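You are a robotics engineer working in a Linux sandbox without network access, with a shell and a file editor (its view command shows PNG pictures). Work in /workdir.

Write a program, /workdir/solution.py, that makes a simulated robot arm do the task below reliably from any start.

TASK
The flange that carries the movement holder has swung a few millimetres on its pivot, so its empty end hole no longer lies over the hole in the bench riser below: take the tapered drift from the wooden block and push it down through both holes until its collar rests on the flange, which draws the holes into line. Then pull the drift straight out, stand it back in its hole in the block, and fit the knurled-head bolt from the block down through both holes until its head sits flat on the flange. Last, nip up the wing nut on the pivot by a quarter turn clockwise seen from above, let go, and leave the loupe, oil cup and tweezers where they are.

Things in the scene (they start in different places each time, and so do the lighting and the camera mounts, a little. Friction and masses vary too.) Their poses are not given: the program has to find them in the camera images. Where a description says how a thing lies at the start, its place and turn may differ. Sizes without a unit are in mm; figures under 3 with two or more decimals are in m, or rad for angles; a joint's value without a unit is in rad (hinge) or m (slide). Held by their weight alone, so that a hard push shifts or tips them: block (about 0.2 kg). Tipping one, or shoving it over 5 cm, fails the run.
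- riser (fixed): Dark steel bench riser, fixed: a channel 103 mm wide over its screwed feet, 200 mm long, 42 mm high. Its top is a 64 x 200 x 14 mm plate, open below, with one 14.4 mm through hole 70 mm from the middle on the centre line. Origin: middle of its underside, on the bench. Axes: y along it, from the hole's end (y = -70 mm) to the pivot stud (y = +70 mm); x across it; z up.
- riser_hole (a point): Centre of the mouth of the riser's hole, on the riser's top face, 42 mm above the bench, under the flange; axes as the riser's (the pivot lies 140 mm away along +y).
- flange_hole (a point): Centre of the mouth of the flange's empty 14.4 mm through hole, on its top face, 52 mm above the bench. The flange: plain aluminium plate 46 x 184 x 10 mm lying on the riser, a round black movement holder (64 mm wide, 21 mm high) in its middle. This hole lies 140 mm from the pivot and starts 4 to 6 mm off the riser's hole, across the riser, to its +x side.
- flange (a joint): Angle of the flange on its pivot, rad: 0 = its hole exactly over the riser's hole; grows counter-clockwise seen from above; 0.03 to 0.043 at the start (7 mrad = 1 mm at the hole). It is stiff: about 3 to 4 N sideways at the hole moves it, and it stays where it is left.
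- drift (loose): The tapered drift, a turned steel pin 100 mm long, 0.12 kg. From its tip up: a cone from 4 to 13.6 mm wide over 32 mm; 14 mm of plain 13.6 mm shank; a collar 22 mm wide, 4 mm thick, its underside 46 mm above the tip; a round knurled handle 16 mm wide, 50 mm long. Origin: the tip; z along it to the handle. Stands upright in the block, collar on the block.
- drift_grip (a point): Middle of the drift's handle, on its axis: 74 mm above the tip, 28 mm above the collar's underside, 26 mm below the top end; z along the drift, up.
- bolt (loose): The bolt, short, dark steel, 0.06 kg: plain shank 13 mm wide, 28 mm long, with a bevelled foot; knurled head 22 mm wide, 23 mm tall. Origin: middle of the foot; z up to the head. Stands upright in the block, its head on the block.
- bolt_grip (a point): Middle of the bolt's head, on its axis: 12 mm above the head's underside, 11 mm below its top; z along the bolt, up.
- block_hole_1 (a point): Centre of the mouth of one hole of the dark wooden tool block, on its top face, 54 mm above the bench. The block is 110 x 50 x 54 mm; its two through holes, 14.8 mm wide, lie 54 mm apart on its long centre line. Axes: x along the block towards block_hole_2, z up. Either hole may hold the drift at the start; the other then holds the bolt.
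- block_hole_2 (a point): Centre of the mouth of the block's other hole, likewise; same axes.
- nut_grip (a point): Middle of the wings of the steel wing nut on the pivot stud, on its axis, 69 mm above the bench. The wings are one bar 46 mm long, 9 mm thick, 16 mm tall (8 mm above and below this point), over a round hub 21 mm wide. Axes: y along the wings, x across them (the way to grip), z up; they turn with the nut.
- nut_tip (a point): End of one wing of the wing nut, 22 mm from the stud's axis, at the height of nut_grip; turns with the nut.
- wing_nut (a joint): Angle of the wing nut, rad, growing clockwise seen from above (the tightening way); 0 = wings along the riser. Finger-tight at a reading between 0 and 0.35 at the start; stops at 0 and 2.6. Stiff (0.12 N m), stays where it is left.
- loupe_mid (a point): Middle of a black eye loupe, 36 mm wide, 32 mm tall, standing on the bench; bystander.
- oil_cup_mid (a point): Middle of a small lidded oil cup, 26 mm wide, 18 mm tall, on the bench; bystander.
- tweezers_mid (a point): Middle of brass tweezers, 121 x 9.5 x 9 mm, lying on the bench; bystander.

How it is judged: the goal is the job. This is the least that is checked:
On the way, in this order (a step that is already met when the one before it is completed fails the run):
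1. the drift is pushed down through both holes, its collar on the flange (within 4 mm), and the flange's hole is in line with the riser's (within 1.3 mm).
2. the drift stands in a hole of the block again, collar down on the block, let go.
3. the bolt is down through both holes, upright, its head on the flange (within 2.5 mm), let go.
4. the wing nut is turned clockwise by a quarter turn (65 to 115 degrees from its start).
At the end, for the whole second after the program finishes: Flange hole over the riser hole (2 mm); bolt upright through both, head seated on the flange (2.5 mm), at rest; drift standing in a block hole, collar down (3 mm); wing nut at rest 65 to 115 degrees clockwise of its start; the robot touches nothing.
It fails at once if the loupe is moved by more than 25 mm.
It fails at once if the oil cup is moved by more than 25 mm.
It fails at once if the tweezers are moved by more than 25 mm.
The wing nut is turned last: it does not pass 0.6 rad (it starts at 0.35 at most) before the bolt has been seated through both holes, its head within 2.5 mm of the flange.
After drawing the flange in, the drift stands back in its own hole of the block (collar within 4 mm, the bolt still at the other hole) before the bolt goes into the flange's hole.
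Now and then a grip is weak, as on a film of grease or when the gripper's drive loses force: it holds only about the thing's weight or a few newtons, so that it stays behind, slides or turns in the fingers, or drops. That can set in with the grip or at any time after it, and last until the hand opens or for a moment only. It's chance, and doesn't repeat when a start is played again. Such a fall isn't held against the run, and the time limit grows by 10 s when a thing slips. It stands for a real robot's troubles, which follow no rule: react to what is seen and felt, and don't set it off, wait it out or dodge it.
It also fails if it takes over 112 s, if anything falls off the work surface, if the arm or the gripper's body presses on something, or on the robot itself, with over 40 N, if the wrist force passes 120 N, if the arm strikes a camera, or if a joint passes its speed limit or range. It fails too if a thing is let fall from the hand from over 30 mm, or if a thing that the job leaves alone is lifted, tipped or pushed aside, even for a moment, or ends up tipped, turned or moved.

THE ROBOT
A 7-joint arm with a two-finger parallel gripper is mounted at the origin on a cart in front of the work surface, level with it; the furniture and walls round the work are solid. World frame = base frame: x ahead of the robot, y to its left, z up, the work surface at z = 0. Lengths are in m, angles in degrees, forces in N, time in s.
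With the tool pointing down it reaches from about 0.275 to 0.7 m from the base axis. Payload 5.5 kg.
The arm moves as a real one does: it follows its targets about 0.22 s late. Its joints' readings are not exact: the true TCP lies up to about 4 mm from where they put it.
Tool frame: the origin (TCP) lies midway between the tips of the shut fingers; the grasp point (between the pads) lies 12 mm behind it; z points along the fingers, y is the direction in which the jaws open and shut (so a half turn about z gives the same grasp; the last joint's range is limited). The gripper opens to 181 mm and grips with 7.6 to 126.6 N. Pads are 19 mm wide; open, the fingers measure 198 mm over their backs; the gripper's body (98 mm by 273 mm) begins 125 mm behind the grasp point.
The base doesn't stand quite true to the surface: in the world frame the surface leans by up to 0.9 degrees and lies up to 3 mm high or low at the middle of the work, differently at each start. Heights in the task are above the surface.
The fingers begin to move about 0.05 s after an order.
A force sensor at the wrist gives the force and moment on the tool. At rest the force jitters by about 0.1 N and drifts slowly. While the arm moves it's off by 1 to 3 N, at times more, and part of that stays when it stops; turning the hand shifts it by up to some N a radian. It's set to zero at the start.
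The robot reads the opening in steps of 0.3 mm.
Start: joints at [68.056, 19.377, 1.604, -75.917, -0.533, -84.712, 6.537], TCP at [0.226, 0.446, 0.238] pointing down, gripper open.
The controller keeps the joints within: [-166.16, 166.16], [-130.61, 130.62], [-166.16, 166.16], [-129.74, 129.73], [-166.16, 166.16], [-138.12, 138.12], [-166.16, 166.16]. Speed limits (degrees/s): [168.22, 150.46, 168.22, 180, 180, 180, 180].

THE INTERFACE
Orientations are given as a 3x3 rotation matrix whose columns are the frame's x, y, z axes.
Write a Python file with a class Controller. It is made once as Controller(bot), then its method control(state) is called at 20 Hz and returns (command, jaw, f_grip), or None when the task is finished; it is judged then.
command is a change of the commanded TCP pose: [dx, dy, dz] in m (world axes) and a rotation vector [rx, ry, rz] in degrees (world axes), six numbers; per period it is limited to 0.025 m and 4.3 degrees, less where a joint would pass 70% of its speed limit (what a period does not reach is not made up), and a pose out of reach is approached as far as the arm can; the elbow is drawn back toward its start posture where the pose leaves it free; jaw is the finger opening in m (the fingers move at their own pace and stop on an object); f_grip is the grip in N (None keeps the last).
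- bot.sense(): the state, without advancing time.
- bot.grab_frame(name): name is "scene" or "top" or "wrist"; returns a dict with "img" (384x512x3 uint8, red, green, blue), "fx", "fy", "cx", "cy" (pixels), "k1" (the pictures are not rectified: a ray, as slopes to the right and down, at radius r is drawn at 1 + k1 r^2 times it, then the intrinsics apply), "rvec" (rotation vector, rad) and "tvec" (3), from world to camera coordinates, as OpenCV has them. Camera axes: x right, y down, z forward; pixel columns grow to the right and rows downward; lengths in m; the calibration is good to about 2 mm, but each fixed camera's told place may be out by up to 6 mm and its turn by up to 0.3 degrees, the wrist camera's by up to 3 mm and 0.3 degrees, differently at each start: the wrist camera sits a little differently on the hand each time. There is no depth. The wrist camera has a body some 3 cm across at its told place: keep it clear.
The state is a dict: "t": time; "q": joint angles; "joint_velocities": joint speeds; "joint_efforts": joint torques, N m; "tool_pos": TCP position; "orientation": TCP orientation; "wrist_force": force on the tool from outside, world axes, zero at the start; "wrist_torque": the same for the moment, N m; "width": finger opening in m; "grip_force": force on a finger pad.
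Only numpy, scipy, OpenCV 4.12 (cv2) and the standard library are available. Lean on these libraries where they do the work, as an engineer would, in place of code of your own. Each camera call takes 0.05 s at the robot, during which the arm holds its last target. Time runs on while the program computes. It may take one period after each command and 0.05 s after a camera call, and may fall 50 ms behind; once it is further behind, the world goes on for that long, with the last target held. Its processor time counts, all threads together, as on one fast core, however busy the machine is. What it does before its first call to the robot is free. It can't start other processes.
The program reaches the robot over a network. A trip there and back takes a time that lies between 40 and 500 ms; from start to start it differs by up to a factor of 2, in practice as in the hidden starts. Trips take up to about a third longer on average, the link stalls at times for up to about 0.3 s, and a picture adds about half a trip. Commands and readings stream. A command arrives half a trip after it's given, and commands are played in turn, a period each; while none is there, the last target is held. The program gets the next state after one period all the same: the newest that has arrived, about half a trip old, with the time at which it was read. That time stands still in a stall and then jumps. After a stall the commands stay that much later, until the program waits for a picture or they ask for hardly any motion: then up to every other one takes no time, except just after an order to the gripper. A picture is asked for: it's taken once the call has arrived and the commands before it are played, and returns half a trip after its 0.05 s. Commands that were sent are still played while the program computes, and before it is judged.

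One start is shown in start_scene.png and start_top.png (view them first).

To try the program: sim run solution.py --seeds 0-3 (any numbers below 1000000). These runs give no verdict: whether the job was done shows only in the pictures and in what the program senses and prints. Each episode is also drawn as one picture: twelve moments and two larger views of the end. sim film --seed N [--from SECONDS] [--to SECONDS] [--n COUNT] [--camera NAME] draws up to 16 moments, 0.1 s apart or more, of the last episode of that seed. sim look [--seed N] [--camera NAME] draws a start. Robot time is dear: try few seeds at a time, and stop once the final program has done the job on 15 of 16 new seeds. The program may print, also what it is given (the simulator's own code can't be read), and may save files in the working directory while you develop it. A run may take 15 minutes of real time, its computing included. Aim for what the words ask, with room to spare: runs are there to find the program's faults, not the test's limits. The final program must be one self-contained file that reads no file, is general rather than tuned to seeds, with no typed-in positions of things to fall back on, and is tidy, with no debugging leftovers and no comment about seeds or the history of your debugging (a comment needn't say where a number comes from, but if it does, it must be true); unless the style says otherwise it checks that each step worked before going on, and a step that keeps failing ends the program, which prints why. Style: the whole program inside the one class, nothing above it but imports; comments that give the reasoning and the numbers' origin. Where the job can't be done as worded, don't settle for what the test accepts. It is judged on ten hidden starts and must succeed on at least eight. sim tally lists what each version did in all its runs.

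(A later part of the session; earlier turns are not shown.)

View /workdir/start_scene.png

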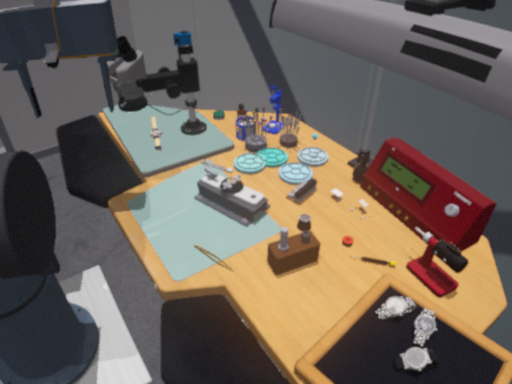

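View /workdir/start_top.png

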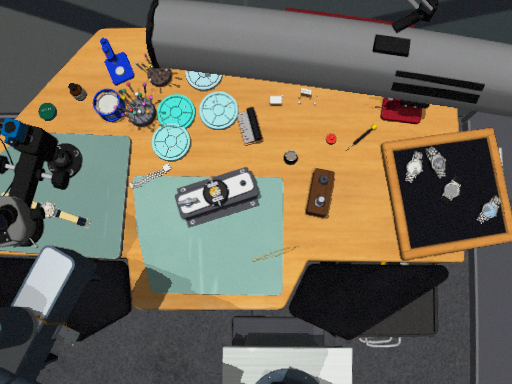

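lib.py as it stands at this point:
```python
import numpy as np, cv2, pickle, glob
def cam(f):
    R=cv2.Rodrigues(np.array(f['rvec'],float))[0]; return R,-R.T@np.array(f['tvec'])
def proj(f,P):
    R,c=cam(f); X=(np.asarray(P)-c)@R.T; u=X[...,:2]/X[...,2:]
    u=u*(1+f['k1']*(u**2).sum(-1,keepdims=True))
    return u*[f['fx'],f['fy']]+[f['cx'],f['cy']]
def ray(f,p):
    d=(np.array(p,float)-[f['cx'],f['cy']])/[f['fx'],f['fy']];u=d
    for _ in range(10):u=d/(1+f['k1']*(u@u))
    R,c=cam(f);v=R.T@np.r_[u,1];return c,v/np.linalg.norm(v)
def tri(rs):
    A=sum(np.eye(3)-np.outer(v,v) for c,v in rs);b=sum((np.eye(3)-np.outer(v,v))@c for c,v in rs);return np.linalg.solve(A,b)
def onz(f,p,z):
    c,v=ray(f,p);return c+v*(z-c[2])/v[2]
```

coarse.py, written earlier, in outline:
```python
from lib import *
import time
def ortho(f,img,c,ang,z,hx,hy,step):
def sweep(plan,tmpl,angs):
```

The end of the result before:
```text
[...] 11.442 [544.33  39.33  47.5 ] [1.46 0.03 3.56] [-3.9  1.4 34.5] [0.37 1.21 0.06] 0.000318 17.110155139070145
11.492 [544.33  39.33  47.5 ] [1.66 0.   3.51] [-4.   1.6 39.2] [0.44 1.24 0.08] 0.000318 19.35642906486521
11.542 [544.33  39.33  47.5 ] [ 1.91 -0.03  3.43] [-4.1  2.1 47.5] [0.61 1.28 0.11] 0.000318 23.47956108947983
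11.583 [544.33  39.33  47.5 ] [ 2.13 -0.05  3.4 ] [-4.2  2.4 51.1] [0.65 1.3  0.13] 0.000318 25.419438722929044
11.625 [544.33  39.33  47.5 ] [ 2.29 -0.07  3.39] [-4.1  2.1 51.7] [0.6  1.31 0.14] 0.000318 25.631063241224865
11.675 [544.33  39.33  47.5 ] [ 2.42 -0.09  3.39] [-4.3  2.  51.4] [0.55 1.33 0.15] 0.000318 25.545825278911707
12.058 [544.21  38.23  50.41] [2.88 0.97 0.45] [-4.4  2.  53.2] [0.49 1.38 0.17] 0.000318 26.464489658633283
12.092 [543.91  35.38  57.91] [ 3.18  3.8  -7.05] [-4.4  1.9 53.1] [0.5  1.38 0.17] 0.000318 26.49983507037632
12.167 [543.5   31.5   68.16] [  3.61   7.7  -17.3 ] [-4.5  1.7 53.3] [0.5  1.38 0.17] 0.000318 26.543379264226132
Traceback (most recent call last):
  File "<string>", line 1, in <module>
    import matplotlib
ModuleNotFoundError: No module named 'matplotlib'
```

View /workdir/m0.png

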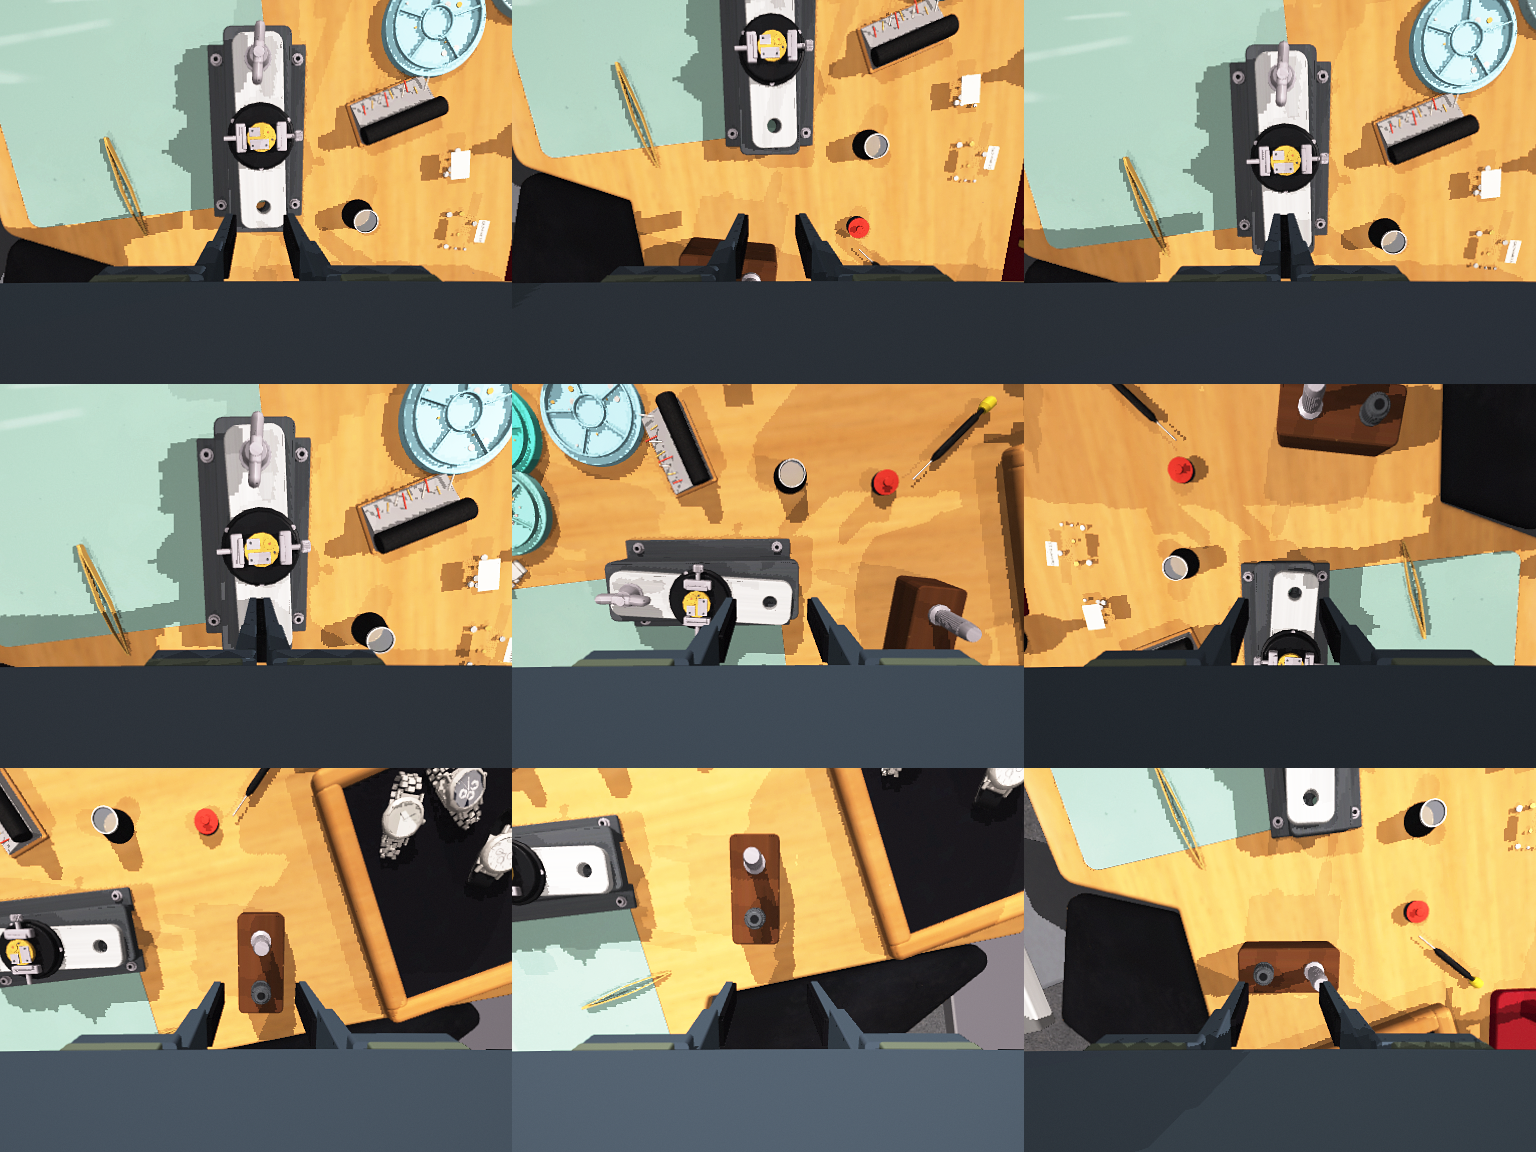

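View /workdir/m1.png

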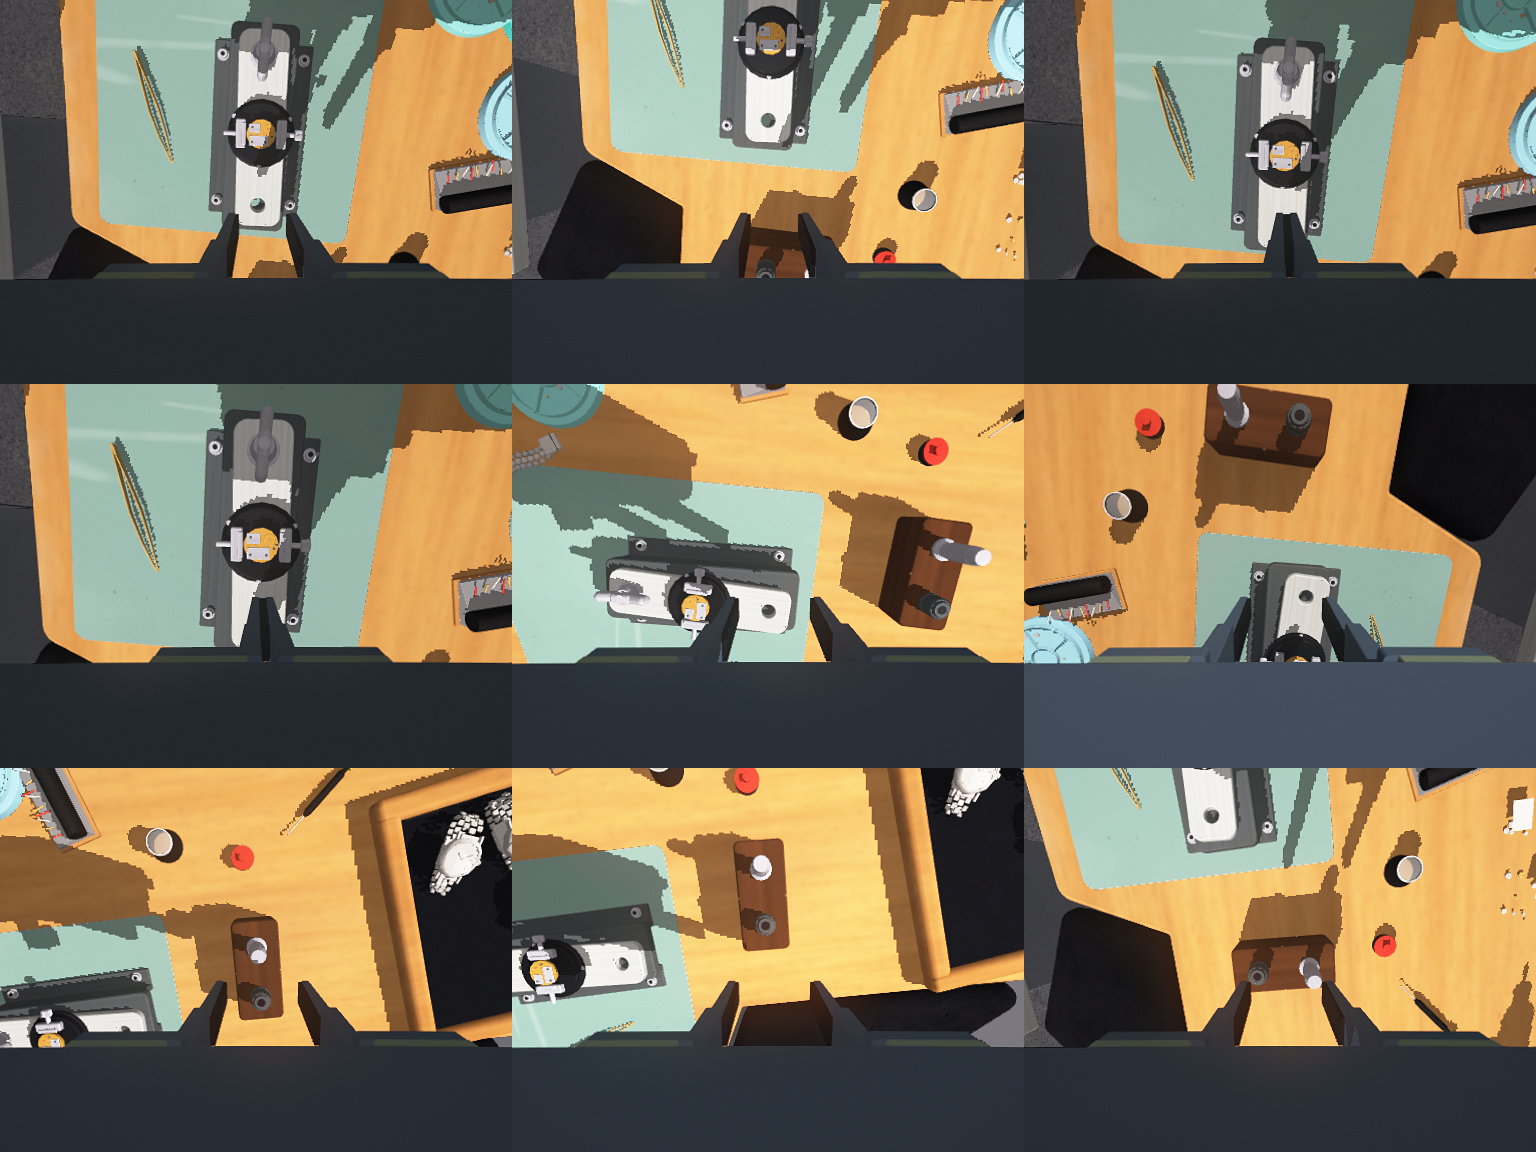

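```bash
cd /workdir; python3 -c "
from lib import *
fs=sorted(glob.glob('d/p1*'))
rows=[]
C=[[(0,263,206),(1,262,126),(0,258,52),(6,260,178),(6,260,226),(7,242,95),(7,242,150),(8,240,207),(8,292,207),(2,262,235)],[(0,258,205),(1,256,120),(0,264,50),(6,257,182),(6,260,232),(7,249,99),(7,254,157),(8,234,207),(8,287,207),(2,262,235)]]
t=[]
for k,fn in enumerate(fs):
  log,fr=pickle.load(open(fn,'rb'))
  for i,x,y in C[k]: t.append(cv2.resize(fr[i+1]['img'][y-32:y+32,x-32:x+32,::-1],None,fx=5,fy=5,interpolation=cv2.INTER_NEAREST))
cv2.imwrite('m.png',np.vstack([np.hstack(t[i:i+5]) for i in range(0,20,5)]))
for s in log[::2]:
  if 3.3<s['t']<8 or 20.5<s['t']<24: print(round(s['t'],3),(s['cmd']*1e3).round(2),((s['tool_pos']-s['cmd'])*1e3).round(2),s['wrist_force'].round(1),s['width'])
"
```

View /workdir/m.png

```text
3.333 [461.74  60.26 100.  ] [-29.57  34.97  22.25] [-0.1 -0.6  0.2] 0.040068
3.392 [461.74  60.26 100.  ] [-25.52  25.95  17.18] [-0.9 -0.7 -0.2] 0.040068
3.542 [461.74  60.26 100.  ] [-14.06   9.07   8.  ] [ 0.6 -0.1 -0.5] 0.040068
3.642 [461.74  60.26 100.  ] [-9.16  1.72  3.96] [ 0.  -0.8 -0.5] 0.040068
3.725 [461.74  60.26 100.  ] [-5.77 -0.48  2.24] [ 0.3 -0.7 -0.1] 0.040068
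3.833 [461.74  60.26 100.  ] [-2.68  0.31  1.33] [-0.4 -0.2  0.3] 0.040068
4.392 [462.61  51.98 102.08] [-0.57  9.   -1.69] [-0.4 -0.1  0.3] 0.040068
4.517 [464.68  32.25 107.04] [-2.52 28.5  -6.65] [-0.3 -0.1  0.1] 0.040068
4.625 [467.16   8.7  112.96] [ -4.95  51.95 -12.57] [-0.3 -0.1 -0.1] 0.040068
4.717 [469.23 -11.03 117.92] [ -6.87  70.72 -17.54] [-0.4  1.   0. ] 0.040068
4.825 [470.1 -19.3 120. ] [ -6.6   71.74 -19.17] [-0.1  1.4 -0.4] 0.040068
4.925 [470.1 -19.3 120. ] [ -5.32  57.13 -16.24] [-0.4  0.9 -0.1] 0.040068
5.017 [470.1 -19.3 120. ] [ -2.66  40.19 -11.91] [-0.1  0.2  0.4] 0.040068
5.117 [470.1 -19.3 120. ] [-0.17 21.85 -7.24] [ 0.4 -1.   0.1] 0.040068
5.225 [470.1 -19.3 120. ] [ 0.52  8.72 -3.94] [-0.3 -1.4  0.7] 0.040068
5.325 [470.1 -19.3 120. ] [ 0.26  3.93 -2.08] [-0.2 -0.8  0.1] 0.040068
5.408 [470.1 -19.3 120. ] [ 0.15  2.25 -0.94] [-0.4 -0.6  0. ] 0.040068
5.925 [469.43 -12.97 117.77] [ 1.82 -6.15  3.21] [-0.3 -0.4 -0.2] 0.040068
6.042 [467.74   3.15 112.1 ] [  3.55 -22.35   8.91] [-0.4 -0.2 -0.1] 0.040068
6.133 [465.47  24.69 104.52] [  5.83 -43.85  16.49] [-0.3 -0.1 -0. ] 0.038478
6.233 [463.1   47.33  96.55] [  8.34 -66.19  24.48] [-0.2 -0.6  0.2] 0.021623999999999997
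6.342 [461.06  66.7   89.73] [  9.58 -81.2   29.91] [-0.4 -1.3  0.7] 0.0031799999999999997
6.433 [459.82  78.47  85.59] [  9.62 -82.61  29.86] [-0.5 -1.8  0.5] 0.000636
6.525 [459.65  80.15  85.  ] [  8.08 -68.25  25.34] [-0.  -0.7 -0.2] 0.000318
6.625 [459.65  80.15  85.  ] [  6.89 -47.57  20.  ] [-0.2  0.5  0.2] 0.000318
6.742 [459.65  80.15  85.  ] [  4.99 -24.32  13.46] [-0.5  1.5 -0.4] 0.000318
6.842 [459.65  80.15  85.  ] [ 3.04 -9.98  8.31] [-0.5  1.2 -0.1] 0.000318
6.917 [459.65  80.15  85.  ] [ 1.99 -4.4   5.4 ] [-0.4  0.8 -0.5] 0.000318
7.033 [459.65  80.15  85.  ] [ 1.03 -1.73  2.62] [-0.6 -0.   0.2] 0.000318
7.483 [459.65  80.15  83.15] [ 0.32 -0.07  2.49] [-0.3 -0.3  0.3] 0.000318
7.617 [459.65  80.15  72.5 ] [ 0.23  0.12 13.02] [-0.2 -0.3 -0.1] 0.000318
7.725 [459.65  80.15  61.85] [ 0.21  0.19 23.63] [-0.4 -0.1 -0.1] 0.000318
7.833 [459.65  80.15  60.  ] [ 0.48  0.28 25.08] [-0.3  0.   0.6] 0.000318
7.917 [459.65  80.15  60.  ] [ 1.16  0.32 22.61] [-0.3  0.   0.9] 0.000318
7.983 [459.65  80.15  60.  ] [ 1.07  0.09 18.57] [-0.2  0.1  0.9] 0.000318
20.517 [494.84 -86.   125.3 ] [-21.78  94.41   4.06] [ 0.8  0.3 -0. ] 0.060101999999999996
20.6 [496.72 -94.33 125.04] [-19.87  84.84   3.42] [ 0.3  0.2 -0.6] 0.060101999999999996
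20.708 [496.98 -95.46 125.  ] [-14.77  62.01   2.66] [ 0.8 -0.7 -0.5] 0.060101999999999996
20.825 [496.98 -95.46 125.  ] [-9.51 37.53  1.8 ] [ 0.1 -0.3 -0. ] 0.060101999999999996
20.883 [496.98 -95.46 125.  ] [-7.3  26.81  1.34] [-0.6 -1.2 -0.2] 0.060101999999999996
20.992 [496.98 -95.46 125.  ] [-4.09 11.54  0.57] [ 0.9 -1.7 -0.1] 0.060101999999999996
21.125 [496.98 -95.46 125.  ] [-1.59  2.9   0.2 ] [ 1.  -0.8 -0.2] 0.060101999999999996
21.225 [496.98 -95.46 125.  ] [-0.9   0.96  0.44] [ 0.5 -0.2 -0.3] 0.060101999999999996
21.683 [494.74 -95.46 125.  ] [2.22 0.06 0.67] [ 0.5 -0.2 -0.4] 0.060101999999999996
21.825 [479.7  -95.46 125.  ] [17.53  0.71  0.53] [ 0.9 -0.1  0. ] 0.060101999999999996
21.883 [456.98 -95.46 125.  ] [40.27  0.73  0.52] [ 0.6 -0.1  0.1] 0.060101999999999996
22.008 [434.26 -95.46 125.  ] [63.02  0.78  0.5 ] [ 0.7 -0.3  0.1] 0.060101999999999996
22.083 [419.22 -95.46 125.  ] [77.87  0.81  0.44] [ 2.7 -0.4  0.8] 0.060101999999999996
22.217 [416.98 -95.46 125.  ] [67.35  1.13 -2.31] [ 0.7 -0.  -0.4] 0.060101999999999996
22.333 [416.98 -95.46 125.  ] [50.57 -0.56 -1.41] [ 2.1 -0.6  0.3] 0.060101999999999996
22.408 [416.98 -95.46 125.  ] [37.06 -0.83 -0.82] [ 1.4 -0.3  0.2] 0.060101999999999996
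22.533 [416.98 -95.46 125.  ] [15.87 -1.08  0.56] [-0.7 -0.3  0.7] 0.060101999999999996
22.625 [416.98 -95.46 125.  ] [ 7.9  -0.87  1.47] [0.  0.  0.2] 0.060101999999999996
22.733 [416.98 -95.46 125.  ] [ 3.86 -0.43  1.04] [ 0.2 -0.3 -0.1] 0.060101999999999996
23.258 [417.13 -95.46 125.  ] [0.17 0.27 0.39] [ 0.9 -0.2  0.1] 0.060101999999999996
23.35 [418.33 -95.46 125.  ] [-1.09  0.27  0.41] [ 0.7 -0.3  0.1] 0.060101999999999996
23.442 [420.59 -95.46 125.  ] [-3.38  0.26  0.41] [ 0.8 -0.2 -0.1] 0.060101999999999996
23.55 [423.79 -95.46 125.  ] [-6.6   0.27  0.41] [ 1.  -0.3 -0.1] 0.060101999999999996
23.583 [427.79 -95.46 125.  ] [-10.61   0.27   0.42] [ 0.8 -0.3  0. ] 0.060101999999999996
23.583 [432.48 -95.46 125.  ] [-15.29   0.27   0.42] [ 0.8 -0.3  0. ] 0.060101999999999996
23.867 [437.72 -95.46 125.  ] [-20.03   0.71   0.16] [ 0.7 -0.8 -0.3] 0.060101999999999996
23.917 [443.38 -95.46 125.  ] [-25.14   1.51  -0.06] [ 0.5 -0.3 -0.2] 0.060101999999999996
```

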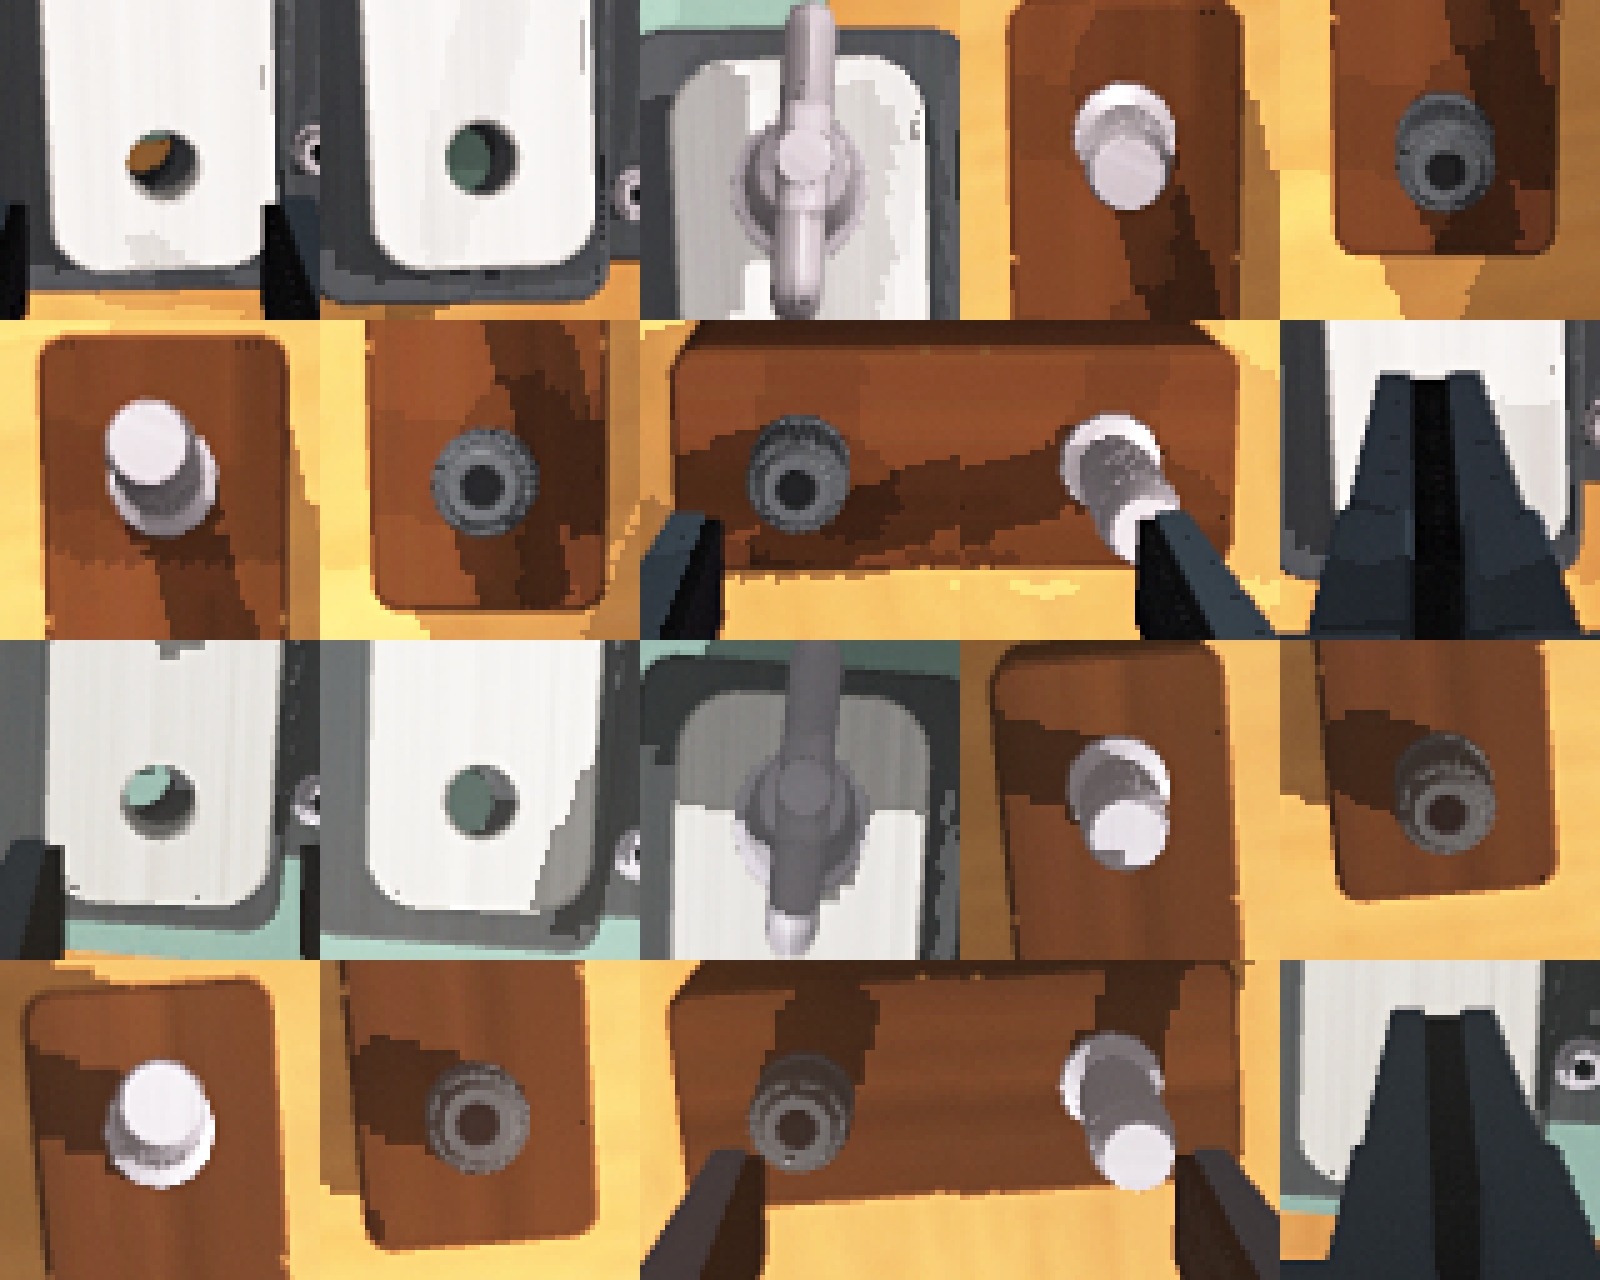

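```bash
cd /workdir; cat > off1.py <<'E'
from lib import *
from coarse import *
from scipy.optimize import least_squares
from scipy.spatial.transform import Rotation as Rot
o=pickle.load(open(glob.glob('d/p0*')[0],'rb'));R,c=cam(o['wrist']);O=o['st']['orientation']
C0=O.T@(c-o['st']['tool_pos']);RC0=O.T@R.T
def view(f):
    R,c=cam(f);v=dict(f);v['R']=R.T@RC0.T;v['p']=c-v['R']@C0;im=f['img'].astype(np.float32)
    v['lum']=im.mean(2);v['grey']=-200*(im[...,0]-im[...,2])/(im[...,0]+im[...,2]+10);v['w']=f['st']['width'];return v
def ptool(v,m,T):
    X=(T-C0-m[:3])@(RC0@cv2.Rodrigues(m[3:6])[0]);u=X[:,:2]/X[:,2:]
    u=u*(1+v['k1']*(u**2).sum(-1,keepdims=True));return u*v['fx']*(1+m[6])+[v['cx'],v['cy']]
def edges(img,p,n,reach,thr):
    s=np.arange(-reach-1,reach+1.01,0.25);g=(p[:,None]+n[:,None]*s[:,None]).astype(np.float32)
    pr=cv2.remap(img,g[...,0],g[...,1],cv2.INTER_LINEAR);d=pr[:,:-6]-pr[:,6:];s=s[3:-3]
    k=np.argmax(d[:,1:-1]*np.exp(-0.5*(s[1:-1]/reach)**2),1)+1;i=np.arange(len(p))
    w=np.clip(d-0.5*d[i,k][:,None],0,None)*(abs(s-s[k][:,None])<1.3)
    return (w@s)/(w.sum(1)+1e-9),d[i,k]>thr
def ring(c,r,n=32):
    a=np.arange(n)*2*np.pi/n;d=np.c_[np.cos(a),np.sin(a),0*a];return c+r*d,d
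def line(a,b,d,n):return np.linspace(a,b,n),np.tile(np.array(d,float),(n,1))
def fit(model,x0,sig,vs,reaches=(5,3,2,2)):
    x=x0.copy()
    for reach in reaches:
        ms=[]
        for v in vs:
            for j,(T,D,ch,vis) in enumerate(model(x,v)):
                p=ptool(v,x,T);n=ptool(v,x,T+D*1e-3)-p;n/=np.linalg.norm(n,axis=1)[:,None]
                s,ok=edges(v[ch],p,n,reach,12);ok&=vis&(p>3).all(1)&(p[:,1]<262)&(p[:,0]<508);ms.append((ok,(p+n*s[:,None])[ok],n[ok]))
        def res(u,raw=False):
            y=x0+u*sig;ps=[ptool(v,y,T) for v in vs for T,*_ in model(y,v)]
            r=[((p[ok]-q)*n).sum(1) for p,(ok,q,n) in zip(ps,ms)]
            if raw:return r
            return np.r_[np.arcsinh(np.concatenate(r)/0.25)*.5,u]
        u=least_squares(res,(x-x0)/sig,max_nfev=10).x;x=x0+u*sig
    return x,ms,res(u,True)
def draw(vs,ms,model,x,fn,k=2):
    ims=[];i=0
    for v in vs:
        im=cv2.resize(v['img'][:290,90:430,::-1],None,fx=k,fy=k,interpolation=cv2.INTER_CUBIC)
        for T,*_ in model(x,v):
            for p in ptool(v,x,T)[ms[i][0]]:cv2.circle(im,tuple(np.int32(((p-[90,0]+.5)*k-.5).round())),0,(0,0,255),-1)
            i+=1
        ims.append(im)
    while len(ims)%2:ims.append(im*0)
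    cv2.imwrite(fn,np.vstack([np.hstack(ims[i:i+2]) for i in range(0,len(ims),2)]))
def model(x,v):
    h=x[7:10];R=Rot.from_euler('ZXY',x[10:13]).as_matrix();out=[]
    W=lambda P,D:((h+P@R.T-v['p'])@v['R'],D@R.T@v['R'])
    camf=(v['p']+v['R']@C0-h)@R
    P,D=ring(np.zeros(3),x[13]);out.append((*W(P,-D),'lum',True))
    for s in(-1,1):
        for a,b in((-.012,.035),(.105,.15)):
            P,D=line([s*x[14],a,0],[s*x[14],b,0],[s,0,0],24);out.append((*W(P,D),'lum',True))
    P,D=line([-.013,x[15],0],[.013,x[15],0],[0,-1,0],14);out.append((*W(P,D),'lum',True))
    P,D=line([-.013,x[16],0],[.013,x[16],0],[0,1,0],14);out.append((*W(P,D),'lum',abs(P[:,0])>.007))
    Rr=cv2.Rodrigues(np.array([0,0,-x[17]]))[0]
    for sx in(-1,1):
        for sy in(-1,1):
            P,D=ring(np.array([sx*x[18],sy*x[19]-.07,x[20]]),x[21],16);out.append((*W(P@Rr.T+[0,.14,0],-D),'lum',camf[0]*sx>-.02))
    for s in(-1,1):
        y=s*(v['w']/2+x[23])
        P,D=line([x[22],y+s*.0035,0],[x[22],y+s*.0065,0],[-1,0,0],5);out.append((P,-D*0+[1,0,0],'neg',True))
        P,D=line([x[22]-.002,y,0],[-x[22]+.002,y,0],[0,-s,0],12);out.append((P,D,'neg',v['w']>.03))
    return out
if __name__=='__main__':
  np.set_printoptions(precision=2,suppress=True,linewidth=200)
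  for k,fn in enumerate(sorted(glob.glob('d/p1*'))):
    log,fr=pickle.load(open(fn,'rb'));vs=[view(f) for f in fr[1:7]]
    for v in vs:v['neg']=-v['lum']
    hp=[[(263,206),(262,126),(258,52)],[(258,205),(256,120),(264,50)]][k]
    h=tri([ray(vs[0],hp[0]),ray(vs[1],hp[1])]);pv=onz(vs[0],hp[2],h[2]+.02);a=np.arctan2(*(pv-h)[[1,0]])-np.pi/2
    x0=np.r_[np.zeros(7),h,a,0,0,.0072,.023,-.022,.162,.036,.042,.078,-.044,.0025,.007,0];sig=np.r_[[.002]*3,[.003]*3,.003,[.005]*3,.03,.01,.01,.0005,.0005,.001,.002,.01,.003,.003,.003,.001,.003,.0005]
    x,ms,r=fit(model,x0,sig,vs,(7,5,3,2,2))
    print(x[:7]*1e3,x[7:13]*1e3,x[13:]*1e3,'touch z',vs[3]['p'][2],np.median(abs(np.concatenate(r))))
    for i in range(6):print([f'{np.median(a):.2f}/{len(a)}' if len(a) else '-' for a in r[i*15:i*15+15]])
    draw([vs[0],vs[1],vs[2],vs[3],vs[4],vs[5]],ms,model,x,f'm{k}.png')
E
python3 off1.py
```

View /workdir/m0.png

```text
[ 0.98  2.29 -0.81 -1.62  1.58 13.5  -0.71] [546.96  21.15  51.96 -73.65 -10.99  17.16] [  7.21  22.84 -21.6  161.36  30.97  42.33  77.7  -39.86   2.11   9.09  -0.12] touch z 0.050868274975713335 0.11632463197749784
['-0.02/32', '0.02/24', '-0.13/24', '0.06/24', '0.01/24', '0.00/14', '-0.03/7', '0.05/16', '0.01/16', '0.05/16', '0.05/16', '-0.37/3', '-0.02/12', '-0.02/5', '-0.11/12']
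['0.02/32', '-0.00/24', '0.05/4', '0.11/24', '-0.09/3', '0.00/14', '-', '-0.06/16', '-', '-0.07/16', '-', '-0.39/5', '0.07/12', '0.03/5', '-0.06/12']
['0.63/8', '0.08/23', '-0.08/24', '0.06/24', '-0.08/24', '1.35/1', '-0.01/7', '-0.01/16', '-0.08/16', '0.03/16', '0.04/16', '0.01/5', '-', '-0.25/5', '-']
['-1.60/16', '2.09/19', '0.21/24', '-2.16/14', '-0.41/24', '-', '0.23/7', '0.06/16', '-0.03/16', '0.10/16', '0.05/16', '-0.02/5', '-', '0.12/5', '-']
['-', '0.72/1', '-1.32/23', '1.71/2', '-0.46/24', '0.08/10', '0.65/7', '-', '-', '-0.08/16', '-0.07/16', '-1.07/2', '0.24/12', '0.17/5', '-0.08/12']
['-', '0.03/4', '-', '-0.72/3', '-', '0.03/10', '-', '0.09/16', '-', '-0.06/16', '-', '-0.48/5', '0.05/12', '0.18/5', '-1.99/12']
[-0.23  0.29 -0.93  1.2   0.75 11.34  0.03] [457.37  64.81  53.53  54.81 -12.34  -6.53] [  7.44  22.64 -21.59 161.15  34.48  42.31  77.64 -40.49   2.1    9.14  -0.  ] touch z 0.051045014249834764 0.13517827382179826
['0.16/32', '-0.02/23', '-0.12/24', '0.00/24', '0.13/24', '0.09/14', '0.01/7', '-0.09/16', '-0.08/16', '0.00/16', '0.10/16', '-0.41/5', '0.04/12', '0.22/5', '-0.14/12']
['-0.26/32', '-0.14/24', '-', '-0.04/24', '0.03/1', '-0.03/14', '-', '-0.07/16', '-', '-0.12/16', '-', '-0.35/5', '0.04/9', '0.21/5', '-0.14/12']
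['1.11/8', '0.07/24', '-0.02/24', '-0.08/21', '0.09/24', '1.55/1', '-0.00/7', '0.07/16', '-0.08/16', '0.08/16', '0.14/16', '-0.12/5', '-', '0.03/5', '-']
['1.94/5', '2.01/24', '0.36/24', '-1.95/17', '-0.14/24', '-', '-0.15/7', '0.04/16', '0.00/16', '-0.04/16', '0.15/16', '0.02/5', '-', '0.19/5', '-']
['1.40/3', '-', '-1.03/23', '-', '0.54/24', '0.08/11', '0.66/7', '-', '-', '-0.02/16', '-0.01/16', '-0.43/5', '0.18/12', '0.44/5', '0.01/12']
['1.93/1', '-', '-', '-2.11/6', '-', '-1.41/10', '-', '0.08/16', '-', '-0.08/16', '-', '-0.54/5', '0.01/12', '0.39/5', '0.00/12']
```

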